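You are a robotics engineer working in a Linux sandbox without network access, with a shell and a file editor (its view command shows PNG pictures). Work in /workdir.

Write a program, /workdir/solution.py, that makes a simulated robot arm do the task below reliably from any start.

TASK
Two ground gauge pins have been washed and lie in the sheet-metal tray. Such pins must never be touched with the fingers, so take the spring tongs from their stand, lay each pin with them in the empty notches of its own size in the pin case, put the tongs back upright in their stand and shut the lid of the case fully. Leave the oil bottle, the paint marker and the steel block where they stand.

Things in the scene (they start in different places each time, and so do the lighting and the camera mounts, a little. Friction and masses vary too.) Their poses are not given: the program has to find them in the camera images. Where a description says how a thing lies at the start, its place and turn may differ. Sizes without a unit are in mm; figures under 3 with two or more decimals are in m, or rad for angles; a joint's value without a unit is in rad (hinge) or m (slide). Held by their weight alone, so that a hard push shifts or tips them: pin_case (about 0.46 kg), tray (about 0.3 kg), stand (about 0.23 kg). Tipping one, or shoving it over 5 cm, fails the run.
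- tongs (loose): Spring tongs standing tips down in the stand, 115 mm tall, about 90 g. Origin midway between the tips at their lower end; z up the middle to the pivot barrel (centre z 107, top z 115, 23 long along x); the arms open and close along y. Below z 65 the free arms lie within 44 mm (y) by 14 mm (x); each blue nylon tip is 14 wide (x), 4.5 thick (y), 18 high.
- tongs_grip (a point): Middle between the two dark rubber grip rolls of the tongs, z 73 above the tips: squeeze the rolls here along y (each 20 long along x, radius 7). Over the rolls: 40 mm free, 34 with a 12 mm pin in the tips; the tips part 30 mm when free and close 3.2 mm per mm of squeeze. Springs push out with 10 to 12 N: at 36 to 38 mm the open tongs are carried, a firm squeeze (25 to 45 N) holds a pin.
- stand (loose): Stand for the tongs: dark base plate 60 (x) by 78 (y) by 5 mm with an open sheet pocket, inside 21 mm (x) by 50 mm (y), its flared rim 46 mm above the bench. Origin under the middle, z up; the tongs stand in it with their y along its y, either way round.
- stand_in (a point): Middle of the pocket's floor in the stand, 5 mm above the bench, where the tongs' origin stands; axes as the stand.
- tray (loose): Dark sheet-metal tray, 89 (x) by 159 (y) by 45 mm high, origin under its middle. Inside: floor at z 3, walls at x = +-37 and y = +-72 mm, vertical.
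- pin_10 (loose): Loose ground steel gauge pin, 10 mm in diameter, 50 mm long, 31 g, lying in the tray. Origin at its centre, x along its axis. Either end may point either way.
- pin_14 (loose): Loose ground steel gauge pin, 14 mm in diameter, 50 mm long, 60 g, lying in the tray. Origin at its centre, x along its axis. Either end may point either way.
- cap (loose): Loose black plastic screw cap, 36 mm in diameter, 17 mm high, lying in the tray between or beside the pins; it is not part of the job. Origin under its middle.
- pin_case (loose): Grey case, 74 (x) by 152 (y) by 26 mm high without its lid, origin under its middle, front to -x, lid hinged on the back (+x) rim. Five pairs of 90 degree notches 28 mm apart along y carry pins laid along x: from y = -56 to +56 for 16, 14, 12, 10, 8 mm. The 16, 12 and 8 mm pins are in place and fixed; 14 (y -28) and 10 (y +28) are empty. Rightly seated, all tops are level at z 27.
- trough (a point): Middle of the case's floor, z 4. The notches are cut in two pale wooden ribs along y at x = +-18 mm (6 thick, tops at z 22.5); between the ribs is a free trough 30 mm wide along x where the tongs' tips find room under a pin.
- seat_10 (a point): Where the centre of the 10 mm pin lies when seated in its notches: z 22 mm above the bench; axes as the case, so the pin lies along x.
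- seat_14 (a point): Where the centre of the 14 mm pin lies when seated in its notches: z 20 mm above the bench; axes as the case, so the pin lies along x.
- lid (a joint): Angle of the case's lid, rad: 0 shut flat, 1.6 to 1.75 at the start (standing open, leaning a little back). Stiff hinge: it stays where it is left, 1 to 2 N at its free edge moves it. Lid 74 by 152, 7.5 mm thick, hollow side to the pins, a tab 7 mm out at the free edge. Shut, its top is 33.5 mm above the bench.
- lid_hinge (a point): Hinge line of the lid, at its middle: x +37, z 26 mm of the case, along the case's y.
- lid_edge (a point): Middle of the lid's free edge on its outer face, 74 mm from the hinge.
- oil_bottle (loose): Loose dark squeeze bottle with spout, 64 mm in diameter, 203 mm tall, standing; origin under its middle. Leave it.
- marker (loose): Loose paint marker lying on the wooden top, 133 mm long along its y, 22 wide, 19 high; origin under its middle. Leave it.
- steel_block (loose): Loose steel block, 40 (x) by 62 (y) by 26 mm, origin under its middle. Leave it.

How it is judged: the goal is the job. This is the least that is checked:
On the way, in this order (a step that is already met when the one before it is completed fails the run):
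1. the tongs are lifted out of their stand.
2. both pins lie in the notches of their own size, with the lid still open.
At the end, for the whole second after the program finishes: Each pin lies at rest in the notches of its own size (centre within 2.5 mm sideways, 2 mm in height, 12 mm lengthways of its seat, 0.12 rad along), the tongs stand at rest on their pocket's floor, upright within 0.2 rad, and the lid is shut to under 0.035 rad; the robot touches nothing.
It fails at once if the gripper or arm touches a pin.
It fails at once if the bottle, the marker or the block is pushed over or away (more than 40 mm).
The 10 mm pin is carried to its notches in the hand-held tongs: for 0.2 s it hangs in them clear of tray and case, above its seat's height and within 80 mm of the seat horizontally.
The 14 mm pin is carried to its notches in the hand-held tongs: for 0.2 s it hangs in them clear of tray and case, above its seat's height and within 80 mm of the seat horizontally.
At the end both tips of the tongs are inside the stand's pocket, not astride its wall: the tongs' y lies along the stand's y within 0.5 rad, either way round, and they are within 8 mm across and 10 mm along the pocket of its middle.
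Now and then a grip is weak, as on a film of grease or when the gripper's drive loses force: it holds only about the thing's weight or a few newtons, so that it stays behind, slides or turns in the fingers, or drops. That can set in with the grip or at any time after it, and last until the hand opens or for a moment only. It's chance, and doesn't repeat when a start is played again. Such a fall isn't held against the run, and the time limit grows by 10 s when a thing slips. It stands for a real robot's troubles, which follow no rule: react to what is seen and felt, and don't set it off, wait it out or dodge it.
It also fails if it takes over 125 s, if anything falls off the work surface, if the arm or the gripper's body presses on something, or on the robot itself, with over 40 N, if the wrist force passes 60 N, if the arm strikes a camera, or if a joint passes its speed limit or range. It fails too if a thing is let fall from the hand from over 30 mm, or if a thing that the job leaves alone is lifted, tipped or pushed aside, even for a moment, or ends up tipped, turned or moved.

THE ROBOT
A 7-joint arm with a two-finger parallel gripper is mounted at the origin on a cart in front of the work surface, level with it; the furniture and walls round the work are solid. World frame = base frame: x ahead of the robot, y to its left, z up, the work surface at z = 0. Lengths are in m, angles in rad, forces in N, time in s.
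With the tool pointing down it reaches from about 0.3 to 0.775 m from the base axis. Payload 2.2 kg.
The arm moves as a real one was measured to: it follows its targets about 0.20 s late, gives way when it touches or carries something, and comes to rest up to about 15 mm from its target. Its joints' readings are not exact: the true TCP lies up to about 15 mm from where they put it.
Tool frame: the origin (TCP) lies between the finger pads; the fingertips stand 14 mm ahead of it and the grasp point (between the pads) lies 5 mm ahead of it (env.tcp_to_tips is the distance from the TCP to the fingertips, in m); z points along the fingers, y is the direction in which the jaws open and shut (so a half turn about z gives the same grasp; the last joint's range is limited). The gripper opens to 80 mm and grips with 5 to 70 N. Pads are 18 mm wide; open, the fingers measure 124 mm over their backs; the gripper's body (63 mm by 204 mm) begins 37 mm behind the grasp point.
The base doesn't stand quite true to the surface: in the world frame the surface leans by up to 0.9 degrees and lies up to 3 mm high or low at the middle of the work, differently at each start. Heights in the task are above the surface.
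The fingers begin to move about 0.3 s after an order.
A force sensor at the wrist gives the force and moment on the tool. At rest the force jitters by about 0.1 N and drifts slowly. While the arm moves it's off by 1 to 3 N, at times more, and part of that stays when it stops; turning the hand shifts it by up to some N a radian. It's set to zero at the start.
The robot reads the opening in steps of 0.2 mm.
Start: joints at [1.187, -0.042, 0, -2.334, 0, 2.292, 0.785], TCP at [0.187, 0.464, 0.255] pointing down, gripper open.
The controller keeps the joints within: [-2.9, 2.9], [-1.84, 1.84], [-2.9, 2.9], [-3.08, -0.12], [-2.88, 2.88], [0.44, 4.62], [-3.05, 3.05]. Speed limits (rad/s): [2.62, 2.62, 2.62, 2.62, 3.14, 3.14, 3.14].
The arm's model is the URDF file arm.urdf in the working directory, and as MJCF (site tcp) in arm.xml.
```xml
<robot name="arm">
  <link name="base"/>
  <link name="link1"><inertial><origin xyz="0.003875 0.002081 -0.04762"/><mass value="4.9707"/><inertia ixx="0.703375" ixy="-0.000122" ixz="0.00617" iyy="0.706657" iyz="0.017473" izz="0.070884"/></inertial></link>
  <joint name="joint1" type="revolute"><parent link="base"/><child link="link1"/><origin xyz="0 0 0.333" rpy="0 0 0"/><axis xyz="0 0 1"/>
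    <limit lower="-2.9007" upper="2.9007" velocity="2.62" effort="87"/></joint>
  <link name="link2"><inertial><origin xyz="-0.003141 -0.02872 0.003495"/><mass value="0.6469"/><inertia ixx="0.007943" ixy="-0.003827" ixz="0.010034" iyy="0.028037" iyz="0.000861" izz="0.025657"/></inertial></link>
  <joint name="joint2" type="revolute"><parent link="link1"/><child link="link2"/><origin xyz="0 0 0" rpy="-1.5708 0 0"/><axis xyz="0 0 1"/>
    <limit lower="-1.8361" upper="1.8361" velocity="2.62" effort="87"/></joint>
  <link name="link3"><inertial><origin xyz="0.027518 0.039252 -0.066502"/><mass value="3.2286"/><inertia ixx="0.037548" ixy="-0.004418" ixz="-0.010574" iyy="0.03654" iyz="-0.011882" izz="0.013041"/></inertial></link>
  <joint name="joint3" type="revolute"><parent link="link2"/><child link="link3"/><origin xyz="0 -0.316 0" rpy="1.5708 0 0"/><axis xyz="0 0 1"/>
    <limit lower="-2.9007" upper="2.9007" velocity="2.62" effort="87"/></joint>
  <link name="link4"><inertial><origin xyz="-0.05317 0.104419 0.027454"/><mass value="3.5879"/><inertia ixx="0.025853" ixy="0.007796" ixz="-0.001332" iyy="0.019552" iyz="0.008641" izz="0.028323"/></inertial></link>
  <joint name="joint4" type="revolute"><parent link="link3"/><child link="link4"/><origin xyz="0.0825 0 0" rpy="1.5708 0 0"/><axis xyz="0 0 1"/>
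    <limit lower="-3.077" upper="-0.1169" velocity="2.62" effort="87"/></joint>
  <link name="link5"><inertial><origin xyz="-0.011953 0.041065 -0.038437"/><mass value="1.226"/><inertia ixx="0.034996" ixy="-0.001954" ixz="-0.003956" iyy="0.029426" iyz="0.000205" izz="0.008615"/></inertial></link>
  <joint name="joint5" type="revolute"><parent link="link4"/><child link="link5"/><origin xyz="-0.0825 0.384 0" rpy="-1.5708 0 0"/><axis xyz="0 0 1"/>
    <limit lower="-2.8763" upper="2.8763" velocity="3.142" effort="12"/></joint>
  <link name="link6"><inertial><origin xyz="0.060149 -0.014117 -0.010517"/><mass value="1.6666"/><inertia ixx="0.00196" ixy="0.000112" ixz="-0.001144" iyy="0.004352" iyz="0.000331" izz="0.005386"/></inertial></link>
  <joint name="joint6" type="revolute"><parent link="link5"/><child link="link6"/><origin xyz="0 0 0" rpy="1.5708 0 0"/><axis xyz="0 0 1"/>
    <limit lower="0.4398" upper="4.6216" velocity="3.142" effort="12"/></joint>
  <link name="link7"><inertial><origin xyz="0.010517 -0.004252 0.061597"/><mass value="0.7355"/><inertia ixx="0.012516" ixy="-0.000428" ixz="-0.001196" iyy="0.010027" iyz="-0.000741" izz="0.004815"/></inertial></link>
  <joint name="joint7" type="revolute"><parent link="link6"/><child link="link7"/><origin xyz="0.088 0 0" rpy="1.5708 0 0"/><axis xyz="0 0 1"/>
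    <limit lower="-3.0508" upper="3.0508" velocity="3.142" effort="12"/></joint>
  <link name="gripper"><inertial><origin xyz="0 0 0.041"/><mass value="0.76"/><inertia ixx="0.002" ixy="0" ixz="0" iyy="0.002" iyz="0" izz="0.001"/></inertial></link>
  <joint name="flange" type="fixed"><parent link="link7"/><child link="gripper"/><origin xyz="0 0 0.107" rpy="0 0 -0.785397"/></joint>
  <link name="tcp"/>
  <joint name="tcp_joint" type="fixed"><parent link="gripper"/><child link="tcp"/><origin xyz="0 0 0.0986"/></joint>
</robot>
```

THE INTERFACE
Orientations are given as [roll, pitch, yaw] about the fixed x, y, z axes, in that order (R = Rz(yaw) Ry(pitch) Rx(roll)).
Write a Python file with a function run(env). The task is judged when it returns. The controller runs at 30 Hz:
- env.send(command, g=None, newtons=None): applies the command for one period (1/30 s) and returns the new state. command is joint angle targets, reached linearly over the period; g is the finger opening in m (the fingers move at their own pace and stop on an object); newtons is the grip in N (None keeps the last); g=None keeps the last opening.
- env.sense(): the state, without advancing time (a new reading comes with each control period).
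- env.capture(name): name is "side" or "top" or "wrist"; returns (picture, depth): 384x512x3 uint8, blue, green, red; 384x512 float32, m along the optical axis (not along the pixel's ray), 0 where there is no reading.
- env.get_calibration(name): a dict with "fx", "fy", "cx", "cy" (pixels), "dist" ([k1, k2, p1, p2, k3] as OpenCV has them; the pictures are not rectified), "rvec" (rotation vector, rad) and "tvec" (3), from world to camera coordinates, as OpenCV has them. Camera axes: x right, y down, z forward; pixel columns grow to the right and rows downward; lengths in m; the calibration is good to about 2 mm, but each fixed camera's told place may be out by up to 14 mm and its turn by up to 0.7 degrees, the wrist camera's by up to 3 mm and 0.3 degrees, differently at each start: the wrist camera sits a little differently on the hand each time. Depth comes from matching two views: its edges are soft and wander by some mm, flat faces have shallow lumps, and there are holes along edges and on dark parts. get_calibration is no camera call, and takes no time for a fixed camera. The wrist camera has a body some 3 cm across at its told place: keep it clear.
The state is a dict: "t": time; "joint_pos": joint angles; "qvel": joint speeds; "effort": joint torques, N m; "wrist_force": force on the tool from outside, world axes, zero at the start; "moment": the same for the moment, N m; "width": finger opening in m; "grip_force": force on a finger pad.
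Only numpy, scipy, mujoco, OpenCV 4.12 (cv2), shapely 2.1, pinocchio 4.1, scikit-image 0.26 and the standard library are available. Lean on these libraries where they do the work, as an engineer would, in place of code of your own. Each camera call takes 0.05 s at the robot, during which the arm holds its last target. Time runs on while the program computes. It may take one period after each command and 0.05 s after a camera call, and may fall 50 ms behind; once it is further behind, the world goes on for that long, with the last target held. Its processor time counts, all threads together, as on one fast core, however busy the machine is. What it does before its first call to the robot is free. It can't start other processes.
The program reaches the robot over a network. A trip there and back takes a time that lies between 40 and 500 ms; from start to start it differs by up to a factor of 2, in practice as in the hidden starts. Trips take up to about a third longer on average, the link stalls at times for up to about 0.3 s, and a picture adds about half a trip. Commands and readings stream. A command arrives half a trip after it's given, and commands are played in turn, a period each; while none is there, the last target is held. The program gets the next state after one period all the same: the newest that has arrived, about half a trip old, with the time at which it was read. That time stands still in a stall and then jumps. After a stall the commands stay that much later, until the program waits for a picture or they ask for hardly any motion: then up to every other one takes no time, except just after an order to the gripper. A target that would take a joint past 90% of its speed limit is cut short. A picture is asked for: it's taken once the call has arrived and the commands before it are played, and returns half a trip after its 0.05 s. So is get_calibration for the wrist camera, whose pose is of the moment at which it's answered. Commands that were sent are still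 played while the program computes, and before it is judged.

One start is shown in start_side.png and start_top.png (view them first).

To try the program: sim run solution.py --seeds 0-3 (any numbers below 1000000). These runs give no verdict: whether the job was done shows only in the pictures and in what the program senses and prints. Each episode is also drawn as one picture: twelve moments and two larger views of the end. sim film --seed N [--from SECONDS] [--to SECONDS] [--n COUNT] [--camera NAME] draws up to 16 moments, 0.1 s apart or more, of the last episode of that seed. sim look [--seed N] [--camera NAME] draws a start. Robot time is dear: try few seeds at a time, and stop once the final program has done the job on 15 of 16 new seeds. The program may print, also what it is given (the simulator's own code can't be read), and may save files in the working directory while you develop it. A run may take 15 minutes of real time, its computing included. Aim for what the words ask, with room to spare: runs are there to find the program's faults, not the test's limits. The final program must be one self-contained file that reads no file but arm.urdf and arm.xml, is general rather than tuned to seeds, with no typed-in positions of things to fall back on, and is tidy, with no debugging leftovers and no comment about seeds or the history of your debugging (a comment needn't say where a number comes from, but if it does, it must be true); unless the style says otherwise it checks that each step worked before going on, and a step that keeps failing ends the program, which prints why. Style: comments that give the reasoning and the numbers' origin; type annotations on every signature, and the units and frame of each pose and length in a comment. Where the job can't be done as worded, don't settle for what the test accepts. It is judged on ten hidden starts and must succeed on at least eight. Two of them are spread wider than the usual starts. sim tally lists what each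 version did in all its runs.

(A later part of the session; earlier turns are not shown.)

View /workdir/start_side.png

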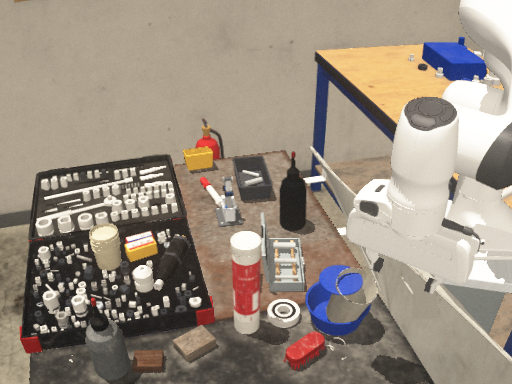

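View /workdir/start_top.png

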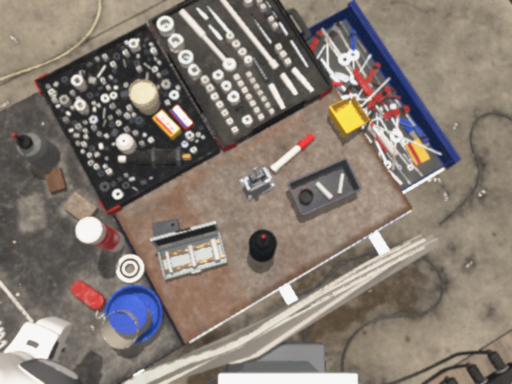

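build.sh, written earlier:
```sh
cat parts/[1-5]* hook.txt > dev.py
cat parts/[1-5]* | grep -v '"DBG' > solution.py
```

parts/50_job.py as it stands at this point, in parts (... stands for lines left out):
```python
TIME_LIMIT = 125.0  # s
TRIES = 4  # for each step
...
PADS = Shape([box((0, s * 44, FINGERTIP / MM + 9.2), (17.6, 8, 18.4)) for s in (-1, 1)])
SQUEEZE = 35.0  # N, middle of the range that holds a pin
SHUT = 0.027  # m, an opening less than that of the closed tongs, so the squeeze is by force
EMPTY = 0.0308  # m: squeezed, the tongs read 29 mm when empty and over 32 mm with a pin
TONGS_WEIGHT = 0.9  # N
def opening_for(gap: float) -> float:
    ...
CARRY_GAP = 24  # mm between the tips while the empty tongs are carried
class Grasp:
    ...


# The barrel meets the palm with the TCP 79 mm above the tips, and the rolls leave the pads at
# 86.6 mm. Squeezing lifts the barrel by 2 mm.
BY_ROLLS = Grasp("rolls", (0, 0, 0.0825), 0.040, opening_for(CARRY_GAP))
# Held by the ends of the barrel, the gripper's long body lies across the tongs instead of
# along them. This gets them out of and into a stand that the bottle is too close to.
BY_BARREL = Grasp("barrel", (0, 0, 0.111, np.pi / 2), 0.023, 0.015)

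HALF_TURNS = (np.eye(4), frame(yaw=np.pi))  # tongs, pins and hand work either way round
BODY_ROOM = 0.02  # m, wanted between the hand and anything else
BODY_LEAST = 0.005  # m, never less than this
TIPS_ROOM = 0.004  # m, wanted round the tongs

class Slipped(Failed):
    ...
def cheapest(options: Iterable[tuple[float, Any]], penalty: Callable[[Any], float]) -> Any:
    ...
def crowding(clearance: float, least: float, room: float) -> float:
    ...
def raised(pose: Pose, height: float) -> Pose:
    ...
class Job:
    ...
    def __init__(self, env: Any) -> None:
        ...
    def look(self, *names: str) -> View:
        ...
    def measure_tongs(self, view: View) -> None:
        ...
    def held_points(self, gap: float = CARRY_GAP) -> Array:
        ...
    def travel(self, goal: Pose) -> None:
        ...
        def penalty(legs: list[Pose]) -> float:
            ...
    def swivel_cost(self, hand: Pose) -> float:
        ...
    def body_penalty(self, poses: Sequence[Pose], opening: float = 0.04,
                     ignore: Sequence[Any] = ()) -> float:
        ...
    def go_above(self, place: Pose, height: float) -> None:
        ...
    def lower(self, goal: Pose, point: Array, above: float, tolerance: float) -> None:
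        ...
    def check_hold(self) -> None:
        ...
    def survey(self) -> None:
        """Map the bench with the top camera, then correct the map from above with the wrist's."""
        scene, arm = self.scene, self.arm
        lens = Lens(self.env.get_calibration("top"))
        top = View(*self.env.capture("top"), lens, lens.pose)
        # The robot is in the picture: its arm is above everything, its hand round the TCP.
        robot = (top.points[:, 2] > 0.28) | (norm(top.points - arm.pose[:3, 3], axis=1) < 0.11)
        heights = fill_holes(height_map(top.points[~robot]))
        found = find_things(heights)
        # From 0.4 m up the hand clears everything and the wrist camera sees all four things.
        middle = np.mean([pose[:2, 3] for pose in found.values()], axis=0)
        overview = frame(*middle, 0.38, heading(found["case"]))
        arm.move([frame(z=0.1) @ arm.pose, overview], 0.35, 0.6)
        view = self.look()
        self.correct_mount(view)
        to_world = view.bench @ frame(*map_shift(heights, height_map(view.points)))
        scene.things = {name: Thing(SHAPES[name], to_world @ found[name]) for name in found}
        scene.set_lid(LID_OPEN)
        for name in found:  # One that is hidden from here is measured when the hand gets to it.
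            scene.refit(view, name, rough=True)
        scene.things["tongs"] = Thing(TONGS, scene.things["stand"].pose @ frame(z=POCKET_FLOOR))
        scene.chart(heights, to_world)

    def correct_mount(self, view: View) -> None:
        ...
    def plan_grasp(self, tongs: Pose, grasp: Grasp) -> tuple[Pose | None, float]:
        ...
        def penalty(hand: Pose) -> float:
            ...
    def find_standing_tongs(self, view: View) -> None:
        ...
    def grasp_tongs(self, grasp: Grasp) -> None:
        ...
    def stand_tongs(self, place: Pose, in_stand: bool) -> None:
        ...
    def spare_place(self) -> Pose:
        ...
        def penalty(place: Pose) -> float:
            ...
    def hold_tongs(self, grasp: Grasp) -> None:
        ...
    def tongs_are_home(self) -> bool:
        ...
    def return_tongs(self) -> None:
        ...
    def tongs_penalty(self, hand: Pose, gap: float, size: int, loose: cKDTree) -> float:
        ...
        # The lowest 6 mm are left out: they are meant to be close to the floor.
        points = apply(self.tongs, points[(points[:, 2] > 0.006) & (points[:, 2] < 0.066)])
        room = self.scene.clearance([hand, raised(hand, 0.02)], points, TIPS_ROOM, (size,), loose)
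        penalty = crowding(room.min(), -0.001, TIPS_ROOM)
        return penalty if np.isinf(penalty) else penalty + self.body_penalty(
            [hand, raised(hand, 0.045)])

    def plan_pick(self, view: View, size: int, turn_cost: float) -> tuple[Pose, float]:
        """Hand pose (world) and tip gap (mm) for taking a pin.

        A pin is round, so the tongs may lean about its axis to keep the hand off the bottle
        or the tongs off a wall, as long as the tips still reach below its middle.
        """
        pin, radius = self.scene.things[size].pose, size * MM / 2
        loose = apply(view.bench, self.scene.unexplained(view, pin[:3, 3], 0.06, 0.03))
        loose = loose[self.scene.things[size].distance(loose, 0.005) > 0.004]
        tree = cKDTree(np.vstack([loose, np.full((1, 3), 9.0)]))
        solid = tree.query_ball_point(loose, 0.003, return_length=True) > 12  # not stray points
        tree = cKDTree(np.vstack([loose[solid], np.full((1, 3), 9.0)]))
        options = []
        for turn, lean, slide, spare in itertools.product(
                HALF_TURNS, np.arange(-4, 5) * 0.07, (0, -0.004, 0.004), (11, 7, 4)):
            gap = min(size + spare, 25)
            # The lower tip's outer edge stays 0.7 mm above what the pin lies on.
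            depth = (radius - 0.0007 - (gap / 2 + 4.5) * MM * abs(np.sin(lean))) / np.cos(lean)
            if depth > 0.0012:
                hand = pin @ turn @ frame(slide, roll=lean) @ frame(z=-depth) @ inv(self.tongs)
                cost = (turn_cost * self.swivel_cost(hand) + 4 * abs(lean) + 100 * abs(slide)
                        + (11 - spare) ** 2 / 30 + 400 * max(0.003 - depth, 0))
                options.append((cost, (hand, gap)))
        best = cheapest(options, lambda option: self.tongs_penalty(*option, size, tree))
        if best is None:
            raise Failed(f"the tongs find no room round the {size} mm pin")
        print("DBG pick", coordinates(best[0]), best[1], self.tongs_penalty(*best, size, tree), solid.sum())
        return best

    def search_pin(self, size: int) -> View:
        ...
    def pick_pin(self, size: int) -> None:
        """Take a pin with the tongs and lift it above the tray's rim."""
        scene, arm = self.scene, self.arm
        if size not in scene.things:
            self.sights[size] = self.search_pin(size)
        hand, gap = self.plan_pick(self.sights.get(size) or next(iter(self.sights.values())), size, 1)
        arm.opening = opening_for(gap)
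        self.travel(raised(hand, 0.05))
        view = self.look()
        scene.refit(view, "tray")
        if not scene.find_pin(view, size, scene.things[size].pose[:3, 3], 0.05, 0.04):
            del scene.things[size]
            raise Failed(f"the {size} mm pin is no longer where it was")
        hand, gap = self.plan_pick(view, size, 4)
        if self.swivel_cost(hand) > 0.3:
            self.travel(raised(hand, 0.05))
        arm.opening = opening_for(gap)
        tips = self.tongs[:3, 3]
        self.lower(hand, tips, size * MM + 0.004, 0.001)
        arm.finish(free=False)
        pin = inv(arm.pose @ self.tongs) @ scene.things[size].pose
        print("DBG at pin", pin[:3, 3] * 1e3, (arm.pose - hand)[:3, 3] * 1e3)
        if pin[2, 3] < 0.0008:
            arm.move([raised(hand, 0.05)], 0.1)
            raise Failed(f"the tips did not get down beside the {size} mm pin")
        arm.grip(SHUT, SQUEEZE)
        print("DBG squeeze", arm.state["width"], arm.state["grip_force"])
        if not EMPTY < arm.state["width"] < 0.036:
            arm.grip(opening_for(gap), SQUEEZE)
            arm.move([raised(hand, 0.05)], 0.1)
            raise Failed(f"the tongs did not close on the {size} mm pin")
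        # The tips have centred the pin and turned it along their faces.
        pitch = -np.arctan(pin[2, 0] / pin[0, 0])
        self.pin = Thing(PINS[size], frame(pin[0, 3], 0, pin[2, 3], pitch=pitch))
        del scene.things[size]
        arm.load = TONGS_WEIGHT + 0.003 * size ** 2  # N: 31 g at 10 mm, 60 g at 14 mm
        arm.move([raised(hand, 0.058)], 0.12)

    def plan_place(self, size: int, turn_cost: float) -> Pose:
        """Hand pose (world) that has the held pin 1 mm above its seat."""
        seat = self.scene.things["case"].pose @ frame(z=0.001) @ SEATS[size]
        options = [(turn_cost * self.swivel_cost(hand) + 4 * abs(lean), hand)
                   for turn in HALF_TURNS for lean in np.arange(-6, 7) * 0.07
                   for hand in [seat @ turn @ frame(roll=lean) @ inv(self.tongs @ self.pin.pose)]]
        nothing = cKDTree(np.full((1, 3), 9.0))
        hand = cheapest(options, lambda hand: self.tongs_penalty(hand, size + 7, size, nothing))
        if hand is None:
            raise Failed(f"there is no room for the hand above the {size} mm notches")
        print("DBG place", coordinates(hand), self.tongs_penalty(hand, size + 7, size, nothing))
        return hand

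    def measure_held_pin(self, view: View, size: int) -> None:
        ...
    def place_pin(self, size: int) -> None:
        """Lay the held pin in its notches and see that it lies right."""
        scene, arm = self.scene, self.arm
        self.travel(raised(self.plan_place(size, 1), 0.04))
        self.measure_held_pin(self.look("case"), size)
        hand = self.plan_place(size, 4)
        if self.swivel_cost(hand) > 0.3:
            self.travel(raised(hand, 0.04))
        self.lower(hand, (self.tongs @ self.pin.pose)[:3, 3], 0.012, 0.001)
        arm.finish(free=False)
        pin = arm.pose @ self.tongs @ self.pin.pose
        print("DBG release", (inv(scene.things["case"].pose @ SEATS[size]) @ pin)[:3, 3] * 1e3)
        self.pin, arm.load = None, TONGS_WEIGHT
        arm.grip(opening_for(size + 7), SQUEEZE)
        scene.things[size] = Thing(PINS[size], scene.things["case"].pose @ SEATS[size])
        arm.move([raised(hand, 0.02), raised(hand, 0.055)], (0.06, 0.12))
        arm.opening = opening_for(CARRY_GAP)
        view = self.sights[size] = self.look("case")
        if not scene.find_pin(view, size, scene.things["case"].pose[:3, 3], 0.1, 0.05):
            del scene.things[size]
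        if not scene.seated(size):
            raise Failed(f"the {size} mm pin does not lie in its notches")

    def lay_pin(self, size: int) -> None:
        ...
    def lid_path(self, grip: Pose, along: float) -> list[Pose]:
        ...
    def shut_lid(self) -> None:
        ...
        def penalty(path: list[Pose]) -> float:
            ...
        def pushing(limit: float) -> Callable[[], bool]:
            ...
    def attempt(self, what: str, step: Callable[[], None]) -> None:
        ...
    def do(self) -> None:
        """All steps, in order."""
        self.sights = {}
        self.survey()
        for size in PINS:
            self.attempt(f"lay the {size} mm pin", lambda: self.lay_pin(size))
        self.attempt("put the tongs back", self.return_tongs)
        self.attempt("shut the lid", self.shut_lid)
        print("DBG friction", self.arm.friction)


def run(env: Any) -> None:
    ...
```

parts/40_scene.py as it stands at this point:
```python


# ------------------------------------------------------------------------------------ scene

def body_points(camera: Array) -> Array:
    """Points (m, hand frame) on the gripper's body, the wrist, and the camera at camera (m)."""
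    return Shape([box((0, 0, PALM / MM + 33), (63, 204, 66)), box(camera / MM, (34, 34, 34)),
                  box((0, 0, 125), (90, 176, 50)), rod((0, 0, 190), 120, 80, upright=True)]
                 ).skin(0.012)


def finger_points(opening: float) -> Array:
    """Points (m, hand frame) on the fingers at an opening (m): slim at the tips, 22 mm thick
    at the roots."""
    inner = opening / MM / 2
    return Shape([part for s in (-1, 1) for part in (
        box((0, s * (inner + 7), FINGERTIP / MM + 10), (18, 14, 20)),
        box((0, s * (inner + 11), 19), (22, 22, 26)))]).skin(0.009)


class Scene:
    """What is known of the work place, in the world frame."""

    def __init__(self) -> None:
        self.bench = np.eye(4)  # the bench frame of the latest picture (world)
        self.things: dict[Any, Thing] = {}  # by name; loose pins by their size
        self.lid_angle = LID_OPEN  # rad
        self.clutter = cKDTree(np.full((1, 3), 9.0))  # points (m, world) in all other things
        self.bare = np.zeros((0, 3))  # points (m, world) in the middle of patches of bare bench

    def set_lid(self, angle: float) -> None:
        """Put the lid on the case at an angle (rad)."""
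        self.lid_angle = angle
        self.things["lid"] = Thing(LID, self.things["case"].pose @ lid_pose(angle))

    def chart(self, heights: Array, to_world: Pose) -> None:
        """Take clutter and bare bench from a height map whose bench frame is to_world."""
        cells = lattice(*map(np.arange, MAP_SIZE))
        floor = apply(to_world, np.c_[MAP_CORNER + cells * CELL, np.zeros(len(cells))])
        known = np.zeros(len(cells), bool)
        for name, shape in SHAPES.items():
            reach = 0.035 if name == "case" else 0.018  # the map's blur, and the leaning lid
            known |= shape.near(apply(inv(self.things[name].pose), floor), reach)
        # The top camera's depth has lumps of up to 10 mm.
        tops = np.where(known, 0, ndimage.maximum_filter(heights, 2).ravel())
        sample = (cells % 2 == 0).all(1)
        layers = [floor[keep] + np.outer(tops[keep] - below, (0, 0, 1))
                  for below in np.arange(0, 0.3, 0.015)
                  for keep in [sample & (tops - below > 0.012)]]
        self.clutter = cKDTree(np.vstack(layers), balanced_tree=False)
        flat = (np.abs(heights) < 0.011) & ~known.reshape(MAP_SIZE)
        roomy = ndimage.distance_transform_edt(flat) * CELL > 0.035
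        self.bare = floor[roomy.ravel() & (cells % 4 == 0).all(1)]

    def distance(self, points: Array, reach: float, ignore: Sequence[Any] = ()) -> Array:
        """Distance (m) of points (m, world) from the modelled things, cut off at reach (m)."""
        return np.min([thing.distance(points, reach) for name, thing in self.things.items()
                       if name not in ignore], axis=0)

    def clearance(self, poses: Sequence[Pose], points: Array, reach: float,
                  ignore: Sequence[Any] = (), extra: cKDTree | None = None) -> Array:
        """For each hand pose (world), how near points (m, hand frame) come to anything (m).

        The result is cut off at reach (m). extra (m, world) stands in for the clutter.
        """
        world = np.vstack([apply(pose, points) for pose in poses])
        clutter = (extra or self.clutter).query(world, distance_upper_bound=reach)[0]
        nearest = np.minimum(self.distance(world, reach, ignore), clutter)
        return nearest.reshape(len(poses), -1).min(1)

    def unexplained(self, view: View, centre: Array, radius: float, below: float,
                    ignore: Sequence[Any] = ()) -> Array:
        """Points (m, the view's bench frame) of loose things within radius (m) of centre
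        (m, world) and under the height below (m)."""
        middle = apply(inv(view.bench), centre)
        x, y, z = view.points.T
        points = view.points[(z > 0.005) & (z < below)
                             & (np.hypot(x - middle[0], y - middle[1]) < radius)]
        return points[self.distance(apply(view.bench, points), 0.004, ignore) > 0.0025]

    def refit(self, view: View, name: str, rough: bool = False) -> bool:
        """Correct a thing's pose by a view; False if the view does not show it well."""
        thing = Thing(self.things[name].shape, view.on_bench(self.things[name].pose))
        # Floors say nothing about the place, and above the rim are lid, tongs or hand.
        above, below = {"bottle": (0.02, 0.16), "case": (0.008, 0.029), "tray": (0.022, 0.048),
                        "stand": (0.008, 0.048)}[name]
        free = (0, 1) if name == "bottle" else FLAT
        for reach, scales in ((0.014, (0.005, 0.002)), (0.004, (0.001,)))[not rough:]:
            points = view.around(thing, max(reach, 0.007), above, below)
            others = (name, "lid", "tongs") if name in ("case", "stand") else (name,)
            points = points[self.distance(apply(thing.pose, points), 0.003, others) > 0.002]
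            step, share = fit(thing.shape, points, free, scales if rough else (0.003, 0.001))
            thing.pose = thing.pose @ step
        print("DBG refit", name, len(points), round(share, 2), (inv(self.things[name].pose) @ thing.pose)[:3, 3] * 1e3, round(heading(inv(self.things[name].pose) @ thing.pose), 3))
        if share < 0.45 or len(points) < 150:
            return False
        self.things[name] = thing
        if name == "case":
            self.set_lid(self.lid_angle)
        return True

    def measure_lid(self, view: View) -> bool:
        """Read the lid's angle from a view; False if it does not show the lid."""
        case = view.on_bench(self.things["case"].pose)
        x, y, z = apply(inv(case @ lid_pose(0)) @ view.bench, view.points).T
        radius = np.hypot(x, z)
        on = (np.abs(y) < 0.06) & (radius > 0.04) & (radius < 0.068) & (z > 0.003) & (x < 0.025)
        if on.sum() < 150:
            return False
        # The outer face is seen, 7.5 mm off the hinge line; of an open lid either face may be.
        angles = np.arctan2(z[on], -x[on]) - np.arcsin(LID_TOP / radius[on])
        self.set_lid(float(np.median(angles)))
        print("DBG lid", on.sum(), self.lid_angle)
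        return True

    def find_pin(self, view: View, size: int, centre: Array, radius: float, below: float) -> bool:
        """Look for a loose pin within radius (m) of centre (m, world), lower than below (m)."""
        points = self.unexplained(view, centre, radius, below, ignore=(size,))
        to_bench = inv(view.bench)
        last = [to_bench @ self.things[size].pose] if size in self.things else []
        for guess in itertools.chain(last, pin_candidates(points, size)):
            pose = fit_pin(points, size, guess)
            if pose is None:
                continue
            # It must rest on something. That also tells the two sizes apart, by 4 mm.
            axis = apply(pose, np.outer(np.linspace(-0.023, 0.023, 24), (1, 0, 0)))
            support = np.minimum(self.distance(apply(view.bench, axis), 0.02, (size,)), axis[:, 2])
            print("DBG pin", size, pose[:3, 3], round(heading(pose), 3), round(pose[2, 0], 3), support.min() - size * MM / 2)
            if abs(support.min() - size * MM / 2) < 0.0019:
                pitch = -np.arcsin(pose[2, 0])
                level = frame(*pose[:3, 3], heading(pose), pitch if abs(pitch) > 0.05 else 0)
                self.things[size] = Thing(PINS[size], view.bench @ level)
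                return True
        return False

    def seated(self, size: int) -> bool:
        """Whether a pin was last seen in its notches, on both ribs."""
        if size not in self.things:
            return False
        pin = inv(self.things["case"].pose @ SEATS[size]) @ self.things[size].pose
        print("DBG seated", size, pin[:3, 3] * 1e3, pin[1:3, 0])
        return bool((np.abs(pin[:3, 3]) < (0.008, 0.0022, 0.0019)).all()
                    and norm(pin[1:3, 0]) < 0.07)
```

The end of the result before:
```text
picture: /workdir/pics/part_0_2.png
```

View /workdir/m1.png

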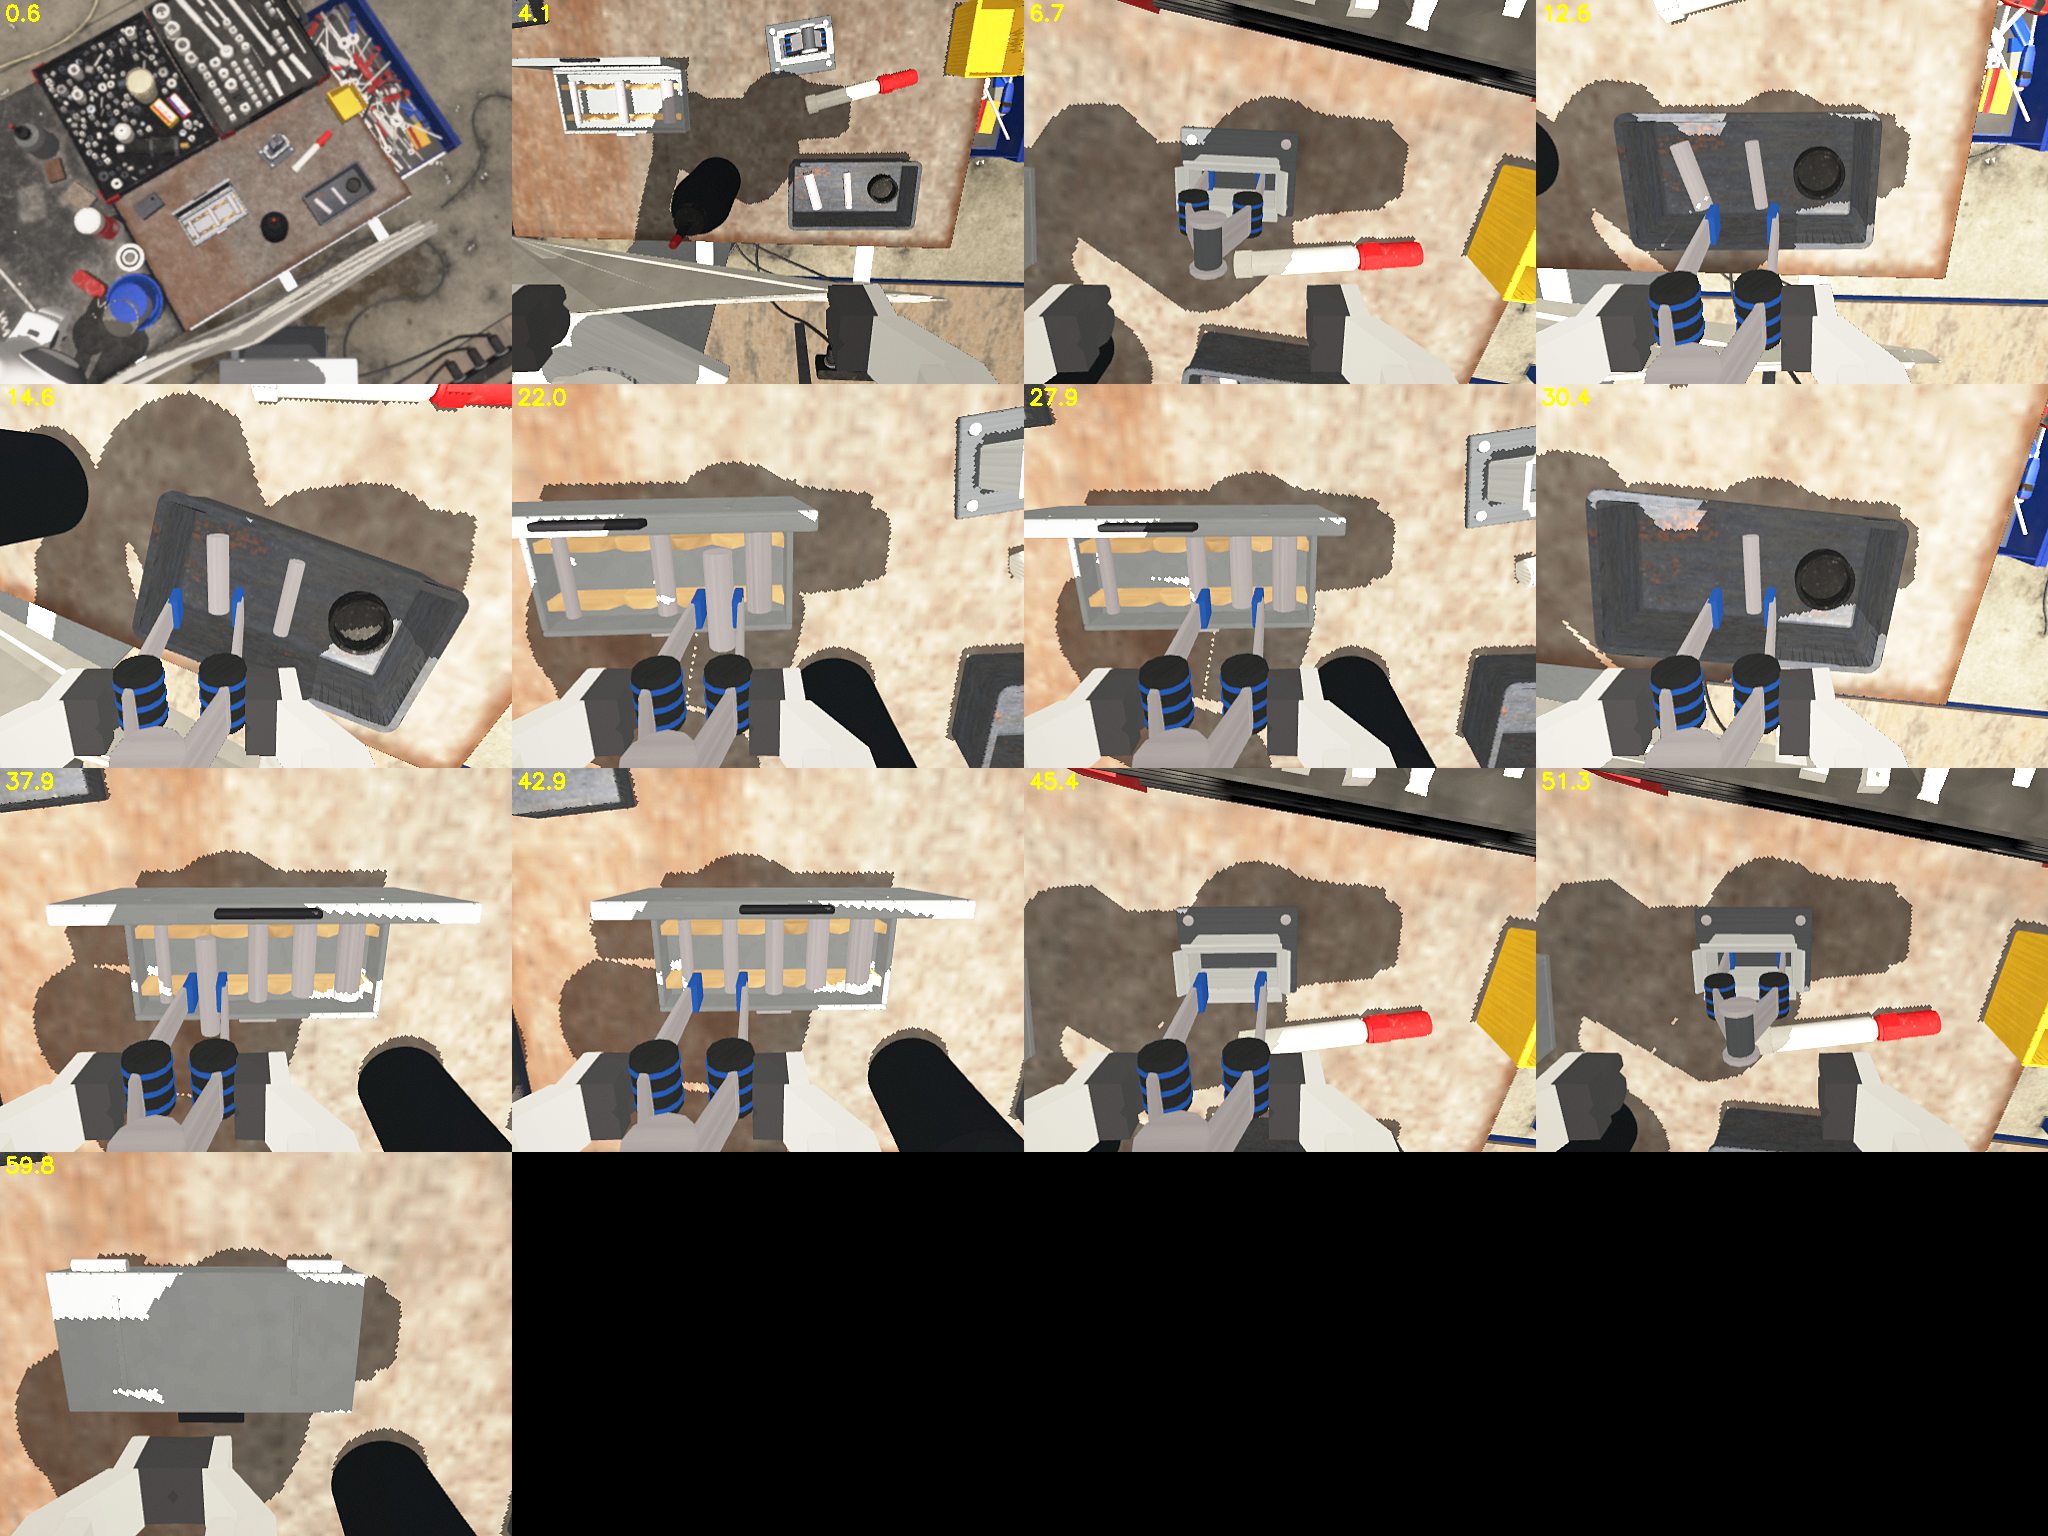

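```bash
cd /workdir; python - <<'E'
s=open('parts/50_job.py').read()
s=s.replace("np.pi / 2), 0.023, 0.015)","np.pi / 2), 0.018, 0.012)")
s=s.replace("def plan_pick(self, view: View, size: int, turn_cost: float)","def plan_pick(self, size: int, loose: cKDTree, turn_cost: float)")
a=s.index("        loose = apply(view.bench, self.scene.unexplained");b=s.index("        options = []\n        for turn, lean")
s=s[:a]+s[b:]
s=s.replace("size, tree)","size, loose)").replace(", solid.sum())",", loose.n)")
s=s.replace("self.sights[size] = self.search_pin(size)","self.search_pin(size)").replace("self.plan_pick(self.sights.get(size) or next(iter(self.sights.values())), size, 1)","self.plan_pick(size, NOTHING, 1)").replace("self.plan_pick(view, size, 4)","self.plan_pick(size, scene.beside(view, size), 4)").replace("view = self.sights[size] = ","view = ").replace("        self.sights = {}\n","")
s=s.replace("        nothing = cKDTree(np.full((1, 3), 9.0))\n","").replace("size, nothing)","size, NOTHING)")
s=s.replace("heading(found[\"case\"]))","heading(found[\"case\"])) @ frame(x=0.02)")
open('parts/50_job.py','w').write(s)
s=open('parts/40_scene.py').read()
s=s.replace("class Scene:","NOTHING = cKDTree(np.zeros((0, 3)))\n\n\nclass Scene:").replace("self.clutter = cKDTree(np.full((1, 3), 9.0))","self.clutter = NOTHING")
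s=s.replace("""    def refit(self""","""    def beside(self, view: View, name: Any) -> cKDTree:
        \"\"\"Points (m, world) of the low, loose things next to a thing.\"\"\"
        thing = self.things[name]
        points = apply(view.bench, self.unexplained(view, thing.pose[:3, 3], 0.06, 0.03))
        points = points[thing.distance(points, 0.005) > 0.004]
        company = cKDTree(points).query_ball_point(points, 0.003, return_length=True)
        return cKDTree(points[company > 12])  # Fewer are stray points off an edge.

    def refit(self""")
open('parts/40_scene.py','w').write(s)
E
sh build.sh; for s in 2 10 16 18; do sim run dev.py --seeds $s; done | tee last.txt | grep -vE "DBG (refit|tips|arrive|pin|held)"
```

```text
seed 2: ran (80.4 s, 1.93 s of it while the program computed)
  peaks (forces smoothed over 0.04 s; joint_speed as a share of its limit): {'wrist_N': 10.87, 'joint_speed': 0.58}
  printed:
    3.8 DBG mount [-3.3999  0.58   -1.7403] 0.9977777777777778 6575
    3.8 DBG travel [ 0.5726  0.1151  0.1626 -1.2647 -0.0149  0.0188] via [0.5698 0.0817 0.3799] ends [20. 20.] pen 0.0
    6.9 DBG tongs 3332 0.9711111111111111 [-3.1209 -5.1605  5.    ] 0.1299829640592682
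    9.5 DBG grip 0.017352 34.999685157090425
    10.4 DBG travel [ 0.5315  0.2058  0.1773 -1.2102 -0.0022 -0.0005] via [0.5506 0.1637 0.1864] ends [18.7952 20.    ] pen 0.00023465846118581372
    14.3 DBG stood [-0.3322  0.1614 -0.1204]
    16.1 DBG travel [ 0.5276  0.2056  0.1587  0.3597 -0.0249 -0.0054] via [0.5276 0.2054 0.1591] ends [20. 20.] pen 0.0
    18.1 DBG tongs 3329 0.9455555555555556 [-13.4244  90.4343   0.    ] -3.12772376992992
    21.5 DBG grip 0.037596 10.916304141283035
    22.4 DBG travel [ 0.509  -0.1281  0.1803  0.2192 -0.02   -0.0132] via [0.5202 0.039  0.1803] ends [20. 20.] pen 0.08394327478294002
    24.8 DBG pick [ 0.5216 -0.1718  0.0929 -0.3481 -0.0242 -0.0216] 25 0.0 0
    24.8 DBG travel [ 0.5208 -0.1703  0.1429 -0.3481 -0.0242 -0.0216] via [ 0.5153 -0.1491  0.1798] ends [20.     12.9743] pen 0.0
    26.5 DBG pick [ 0.5224 -0.171   0.0917 -0.3414 -0.0268 -0.0261] 25 0.0 12
    29.0 DBG at pin [-0.0471 -0.1117  5.8897] [0.0559 0.0902 0.4106]
    29.9 DBG squeeze 0.033499 34.99933901242912
    30.6 DBG place [ 0.4311  0.0789  0.1042  0.2387 -0.029  -0.0372] 0.0
    30.6 DBG travel [ 0.4297  0.0801  0.1441  0.2387 -0.029  -0.0372] via [ 0.4099 -0.0687  0.1797] ends [19.1775 19.346 ] pen 0.0
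    33.3 DBG place [ 0.4287  0.0851  0.104   0.2441 -0.0319 -0.0252] 0.0
    36.3 DBG release [ 0.1666 -0.0354  1.4352]
    38.9 DBG seated 14 [ 0.0335  0.6069 -0.3416] [0.0086 0.    ]
    38.9 Done: lay the 14 mm pin.
    38.9 DBG pick [ 0.5151 -0.1287  0.0923 -0.788  -0.0268 -0.017 ] 21 0.0 0
    38.9 DBG travel [ 0.5148 -0.1271  0.1423 -0.788  -0.0268 -0.017 ] via [ 0.4709 -0.0204  0.1597] ends [20.     18.2056] pen 0.0
    40.9 DBG pick [ 0.5156 -0.1276  0.0921 -0.8023 -0.026  -0.0118] 21 0.0 658
    43.3 DBG at pin [0.027  0.0083 4.1047] [-0.022   0.0372  0.1947]
    44.2 DBG squeeze 0.032053 34.999154903925955
    45.2 DBG place [ 0.4151  0.139   0.1086  0.2462 -0.0321 -0.0223] 0.0
    45.2 DBG travel [ 0.4136  0.1395  0.1486  0.2462 -0.0321 -0.0223] via [ 0.3989 -0.0182  0.1501] ends [20.     19.7812] pen 0.1200093171422405
    47.4 DBG place [ 0.4141  0.1407  0.1088  0.248  -0.0331 -0.0229] 0.0
    49.7 DBG release [ 0.5617 -1.062   1.5679]
    52.1 DBG seated 10 [ 0.3657 -0.5275 -0.4585] [ 0.0231 -0.    ]
    52.1 Done: lay the 10 mm pin.
    52.1 DBG travel [ 0.5154  0.2064  0.1478  0.2479 -0.0091 -0.0236] via [0.4642 0.1741 0.2239] ends [20. 20.] pen 0.0
    56.7 DBG stood [ 0.2071  0.1469 -0.0337]
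    58.6 DBG travel [ 0.5115  0.2055  0.1582 -1.3205 -0.0022  0.0256] via [0.5112 0.2063 0.1582] ends [20. 20.] pen 0.0
    60.7 DBG tongs 3279 0.9644444444444444 [-29.6459  95.5682  -0.    ] -0.041632056486616845
    63.2 DBG grip 0.017352 35.0002920627594
    64.1 DBG travel [ 0.5707  0.1239  0.1847 -1.2649 -0.0033  0.0243] via [0.5418 0.1642 0.1847] ends [20.     17.7475] pen 0.08956880246681008
    68.6 DBG stood [-0.1986 -0.0517 -0.0792]
    70.9 DBG tongs 3392 0.9722222222222222 [ 0.0566 -1.029   5.    ] -3.138270002861503
    70.9 Done: put the tongs back.
    70.9 DBG lid path [ 0.5     0.133   0.1165  0.2451 -0.0242  0.0004] 0.0
    70.9 DBG travel [ 0.4989  0.1327  0.1615  0.2451 -0.0242  0.0004] via [0.5353 0.1274 0.1626] ends [19.1422 20.    ] pen 0.0
    77.3 DBG pressed False [-2.9322 -1.4803  8.2286] [ 0.6298  0.6308 -2.1805]
    78.9 DBG lid 11492 -8.4869803932415e-05
    78.9 Done: shut the lid.
    78.9 DBG friction [[0.721  1.1174 0.6    1.1312 1.0939 0.6928 0.3944]
     [0.9743 1.263  0.6    0.6923 1.304  0.5514 0.4123]]
    DUMP 81569b90
seed 2 drawn, picture: /workdir/pics/film_31_2.png
1 run
seed 10: ran (26.5 s, 1.48 s of it while the program computed)
  peaks (forces smoothed over 0.04 s; joint_speed as a share of its limit): {'wrist_N': 2.3, 'joint_speed': 0.37}
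  printed:
    4.3 DBG mount [-3.1529  2.7521 -3.0054] 1.0 5960
    4.3 DBG travel [ 0.6424  0.0861  0.1638  0.4045 -0.0035 -0.0103] via [0.5835 0.0568 0.3799] ends [20. 20.] pen 0.0
    7.1 DBG tongs 3420 0.9966666666666667 [-0.3836  1.0087  5.    ] 0.007859438454965473
    9.8 DBG grip 0.037596 10.911127924919128
    10.8 DBG travel [ 0.5607 -0.1837  0.1824  0.4807 -0.0027 -0.0106] via [ 0.6004 -0.0457  0.1824] ends [20. 20.] pen 0.0
    13.2 DBG pick [ 0.5806 -0.2227  0.0967  0.7373  0.0063 -0.0446] 25 0.0 0
    13.2 DBG travel [ 0.5794 -0.2209  0.1467  0.7373  0.0063 -0.0446] via [ 0.5708 -0.2022  0.1822] ends [20.     12.9257] pen 0.0
    15.0 Trying again to lay the 14 mm pin: the 14 mm pin is no longer where it was.
    15.0 DBG travel [ 0.5658 -0.1787  0.1817  0.4931  0.039  -0.0147] via [ 0.5725 -0.1996  0.1817] ends [12.4493 20.    ] pen 0.0
    16.6 DBG pick [ 0.5805 -0.223   0.0969  0.7405  0.0063 -0.0457] 25 0.0 0
    16.6 DBG travel [ 0.5792 -0.2211  0.1469  0.7405  0.0063 -0.0457] via [ 0.5731 -0.1994  0.1823] ends [20.     12.7275] pen 0.0
    18.3 Trying again to lay the 14 mm pin: the 14 mm pin is no longer where it was.
    18.3 DBG travel [ 0.5652 -0.1778  0.1816  0.4921  0.0387 -0.015 ] via [ 0.572  -0.1994  0.1816] ends [11.4372 20.    ] pen 0.0
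    20.0 DBG pick [ 0.5807 -0.2224  0.0969  0.7405  0.0064 -0.0454] 25 0.0 0
    20.0 DBG travel [ 0.5794 -0.2205  0.1468  0.7405  0.0064 -0.0454] via [ 0.5726 -0.199   0.1817] ends [20.     13.0439] pen 0.0
    21.7 Trying again to lay the 14 mm pin: the 14 mm pin is no longer where it was.
    21.7 DBG travel [ 0.5657 -0.1787  0.1816  0.4964  0.0378 -0.0146] via [ 0.5723 -0.1996  0.1816] ends [12.6122 20.    ] pen 0.0
    23.3 DBG pick [ 0.581  -0.2226  0.097   0.7375  0.0066 -0.0457] 25 0.0 0
    23.3 DBG travel [ 0.5797 -0.2207  0.147   0.7375  0.0066 -0.0457] via [ 0.5729 -0.1997  0.1817] ends [20.     12.6647] pen 0.0
    25.0 Stopped: could not lay the 14 mm pin: the 14 mm pin is no longer where it was.
    DUMP e217b0ee
seed 10 drawn, picture: /workdir/pics/film_32_10.png
1 run
seed 16: ran (46.82 s, 2.43 s of it while the program computed)
  peaks (forces smoothed over 0.04 s; joint_speed as a share of its limit): {'wrist_N': 2.91, 'joint_speed': 0.35}
  printed:
    4.5 DBG mount [-2.6531  1.3624  0.2621] 1.0 6186
    4.5 DBG travel [ 0.6025  0.0729  0.1658  0.1256 -0.0116 -0.0267] via [0.5688 0.0451 0.38  ] ends [20. 20.] pen 0.0
    7.0 DBG tongs 3667 0.93 [-0.2476  1.69    5.    ] -0.02259183853407696
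    10.8 DBG grip 0.037596 10.902500599622726
    11.8 DBG travel [ 0.55   -0.1916  0.1887  0.4348 -0.0029 -0.029 ] via [ 0.6453 -0.0698  0.1887] ends [19.7154 20.    ] pen 0.0
    14.2 DBG pick [ 0.5465 -0.1663  0.1011  0.5648  0.0027  0.2236] 25 0.06227894832742715 0
    14.2 DBG travel [ 0.5526 -0.1756  0.1498  0.5648  0.0027  0.2236] via [ 0.5517 -0.1836  0.1894] ends [20. 20.] pen 0.0
    16.5 DBG pick [ 0.5461 -0.1668  0.1002  0.5682  0.0105  0.2236] 25 0.10457693316317322 0
    20.3 DBG at pin [-0.0987 -0.1341  1.6603] [0.007  0.1749 0.0421]
    21.3 DBG squeeze 0.033499 34.9986455636099
    22.2 DBG place [ 0.4668  0.191   0.1096  0.3789 -0.0094 -0.0567] 0.0
    22.2 DBG travel [ 0.4656  0.193   0.1495  0.3789 -0.0094 -0.0567] via [0.5777 0.024  0.2167] ends [17.2302 19.1713] pen 5.0710680944301734e-06
    25.5 DBG place [ 0.4644  0.1994  0.1123  0.3949 -0.0223 -0.0449] 0.0
    28.8 DBG release [ 0.1023 -0.2982  1.4775]
    31.6 DBG seated 14 [ 1.6826  0.3064 -0.3371] [ 0.0229 -0.    ]
    31.6 Done: lay the 14 mm pin.
    31.6 DBG pick [ 0.5431 -0.1937  0.1002  0.2723 -0.0101 -0.0574] 21 0.0014046727075857001 0
    31.6 DBG travel [ 0.5418 -0.191   0.1501  0.2723 -0.0101 -0.0574] via [0.571  0.019  0.2273] ends [20.     19.3804] pen 0.0
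    35.0 Trying again to lay the 10 mm pin: the 10 mm pin is no longer where it was.
    35.0 DBG travel [ 0.5553 -0.1856  0.1866  0.4296  0.0338 -0.0268] via [ 0.5487 -0.1879  0.1866] ends [18.1914 20.    ] pen 0.0
    36.8 DBG pick [ 0.5435 -0.1938  0.1001  0.2748 -0.0065 -0.0577] 21 0.0 0
    36.8 DBG travel [ 0.5424 -0.1912  0.15    0.2748 -0.0065 -0.0577] via [ 0.549  -0.1877  0.1867] ends [20.     19.0166] pen 0.0
    38.4 Trying again to lay the 10 mm pin: the 10 mm pin is no longer where it was.
    38.4 DBG travel [ 0.5555 -0.1853  0.1863  0.4253  0.0343 -0.0263] via [ 0.5493 -0.1882  0.1863] ends [18.118 20.   ] pen 0.0
    40.1 DBG pick [ 0.5436 -0.1936  0.1002  0.2961 -0.0055 -0.0581] 21 5.1744238448177305e-05 0
    40.1 DBG travel [ 0.5425 -0.1909  0.1501  0.2961 -0.0055 -0.0581] via [ 0.549  -0.188   0.1862] ends [20.     19.7364] pen 0.0
    41.7 Trying again to lay the 10 mm pin: the 10 mm pin is no longer where it was.
    41.7 DBG travel [ 0.5552 -0.1853  0.1866  0.4323  0.0344 -0.0266] via [ 0.5489 -0.1881  0.1866] ends [18.1975 20.    ] pen 0.0
    43.4 DBG pick [ 0.5436 -0.1939  0.1002  0.2866 -0.0058 -0.0615] 21 0.0 0
    43.4 DBG travel [ 0.5424 -0.191   0.1501  0.2866 -0.0058 -0.0615] via [ 0.5488 -0.1881  0.1866] ends [20.     19.1681] pen 0.0
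    45.2 Stopped: could not lay the 10 mm pin: the 10 mm pin is no longer where it was.
    DUMP 71006336
seed 16 drawn, picture: /workdir/pics/film_33_16.png
1 run
seed 18: ran (80.38 s, 1.86 s of it while the program computed)
  peaks (forces smoothed over 0.04 s; joint_speed as a share of its limit): {'wrist_N': 9.89, 'joint_speed': 0.58}
  printed:
    4.0 DBG mount [-2.5988  0.2535  0.8945] 1.0 6609
    4.0 DBG travel [ 0.5499  0.1293  0.1658 -1.0966 -0.0259  0.023 ] via [0.548  0.1074 0.3798] ends [20. 20.] pen 0.0
    6.9 DBG tongs 3504 0.95 [-2.0108 -0.6367  5.    ] 0.07289839624335154
    9.5 DBG grip 0.017352 35.000724034616724
    10.4 DBG travel [ 0.5347  0.2259  0.1804 -1.0572 -0.0019 -0.0006] via [0.5413 0.1799 0.1885] ends [19.4759 20.    ] pen 0.0
    14.3 DBG stood [-0.4553  0.0711 -0.0951]
    16.1 DBG travel [ 0.5288  0.2267  0.1604  0.5133 -0.031  -0.021 ] via [0.5289 0.2266 0.1608] ends [20. 20.] pen 0.0
    18.1 DBG tongs 3459 0.8777777777777778 [24.0848 88.3241  0.    ] -3.104975240814509
    21.5 DBG grip 0.037596 10.932470262050629
    22.5 DBG travel [ 0.4998 -0.0901  0.1839  0.5335 -0.0214 -0.0272] via [0.5163 0.0685 0.2139] ends [20. 20.] pen 0.0
    25.0 DBG pick [ 0.5014 -0.0899  0.0961  0.6053 -0.0168 -0.0467] 25 0.0 0
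    25.0 DBG travel [ 0.4994 -0.0885  0.1461  0.6053 -0.0168 -0.0467] via [ 0.5    -0.0893  0.1832] ends [20. 20.] pen 0.0
    26.6 DBG pick [ 0.5014 -0.089   0.0959  0.6114 -0.0186 -0.0459] 25 0.0 2078
    29.0 DBG at pin [-0.1749  0.0876  6.0529] [0.1745 0.0329 0.2519]
    29.9 DBG squeeze 0.033499 34.99913836363703
    30.8 DBG place [ 0.4315  0.1464  0.1063  0.2381 -0.0298 -0.0406] 0.0
    30.8 DBG travel [ 0.43    0.1477  0.1462  0.2381 -0.0298 -0.0406] via [0.3973 0.0105 0.1538] ends [18.269  19.0333] pen 0.13517405767801274
    33.0 DBG place [ 0.4277  0.1525  0.1061  0.2303 -0.037  -0.028 ] 0.0
    35.2 DBG release [ 0.6355 -0.8378  2.0515]
    37.6 DBG seated 14 [ 1.2904  0.8163 -0.4877] [-0.0065  0.    ]
    37.6 Done: lay the 14 mm pin.
    37.6 DBG pick [ 0.485  -0.0489  0.0954  0.0384 -0.032  -0.0312] 21 0.0 0
    37.6 DBG travel [ 0.4834 -0.0474  0.1453  0.0384 -0.032  -0.0312] via [0.4548 0.0532 0.1616] ends [20.     12.7937] pen 0.0
    39.6 DBG pick [ 0.4851 -0.047   0.0956  0.0342 -0.0309 -0.0271] 21 0.0 197
    42.0 DBG at pin [-0.1315 -0.1566  4.1816] [0.1068 0.1536 0.1204]
    42.9 DBG squeeze 0.032053 34.998984527774155
    43.8 DBG place [ 0.415   0.2061  0.1104  0.2389 -0.0342 -0.0247] 0.0
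    43.8 DBG travel [ 0.4134  0.2067  0.1504  0.2389 -0.0342 -0.0247] via [0.4483 0.0806 0.1535] ends [17.6365 19.4745] pen 0.25223803478470147
    45.9 DBG place [ 0.4136  0.2076  0.1106  0.2457 -0.0422 -0.026 ] 0.0
    48.1 DBG release [ 0.5532 -0.8226  1.4519]
    50.6 DBG seated 10 [ 0.7038 -0.2694 -0.5656] [ 0.0114 -0.    ]
    50.6 Done: lay the 10 mm pin.
    50.6 DBG travel [ 0.3105  0.1785  0.1449  0.2457 -0.0087 -0.0212] via [0.361  0.1936 0.1656] ends [20. 20.] pen 0.0
    54.7 DBG stood [-0.244  -0.2183 -0.3446]
    56.7 DBG travel [ 0.3058  0.1775  0.1544 -1.3233 -0.0024  0.032 ] via [0.3056 0.178  0.1545] ends [20. 20.] pen 0.0
    58.7 DBG tongs 3419 0.9266666666666666 [-198.2899  141.6981    1.8469] -0.24193102210248957
    62.0 DBG grip 0.017352 35.00008573599189
    62.9 DBG travel [ 0.5489  0.1372  0.1872 -1.1183 -0.0175  0.0271] via [0.4285 0.157  0.2472] ends [20.     17.5602] pen 0.0
    68.6 DBG stood [-1.1013  0.1246  0.5291]
    70.9 DBG tongs 3583 0.9344444444444444 [ 0.3757 -1.1959  5.    ] -3.093467172800386
    70.9 Done: put the tongs back.
    70.9 DBG lid path [ 0.4996  0.1997  0.1193  0.2415 -0.0339 -0.0048] 0.0
    70.9 DBG travel [ 0.498   0.1995  0.1643  0.2415 -0.0339 -0.0048] via [0.5237 0.1674 0.165 ] ends [19.2093 20.    ] pen 0.0
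    77.3 DBG pressed False [-2.993  -1.427   7.6263] [ 0.515   0.3975 -2.7879]
    78.9 DBG lid 11631 -0.0010404763023575403
    78.9 Done: shut the lid.
    78.9 DBG friction [[0.6541 1.0236 0.6    1.0445 1.1101 0.663  0.39  ]
     [0.9046 1.2446 0.6    0.7055 1.2934 0.568  0.4109]]
    DUMP d5a4a28e
seed 18 drawn, picture: /workdir/pics/film_34_18.png
1 run
```

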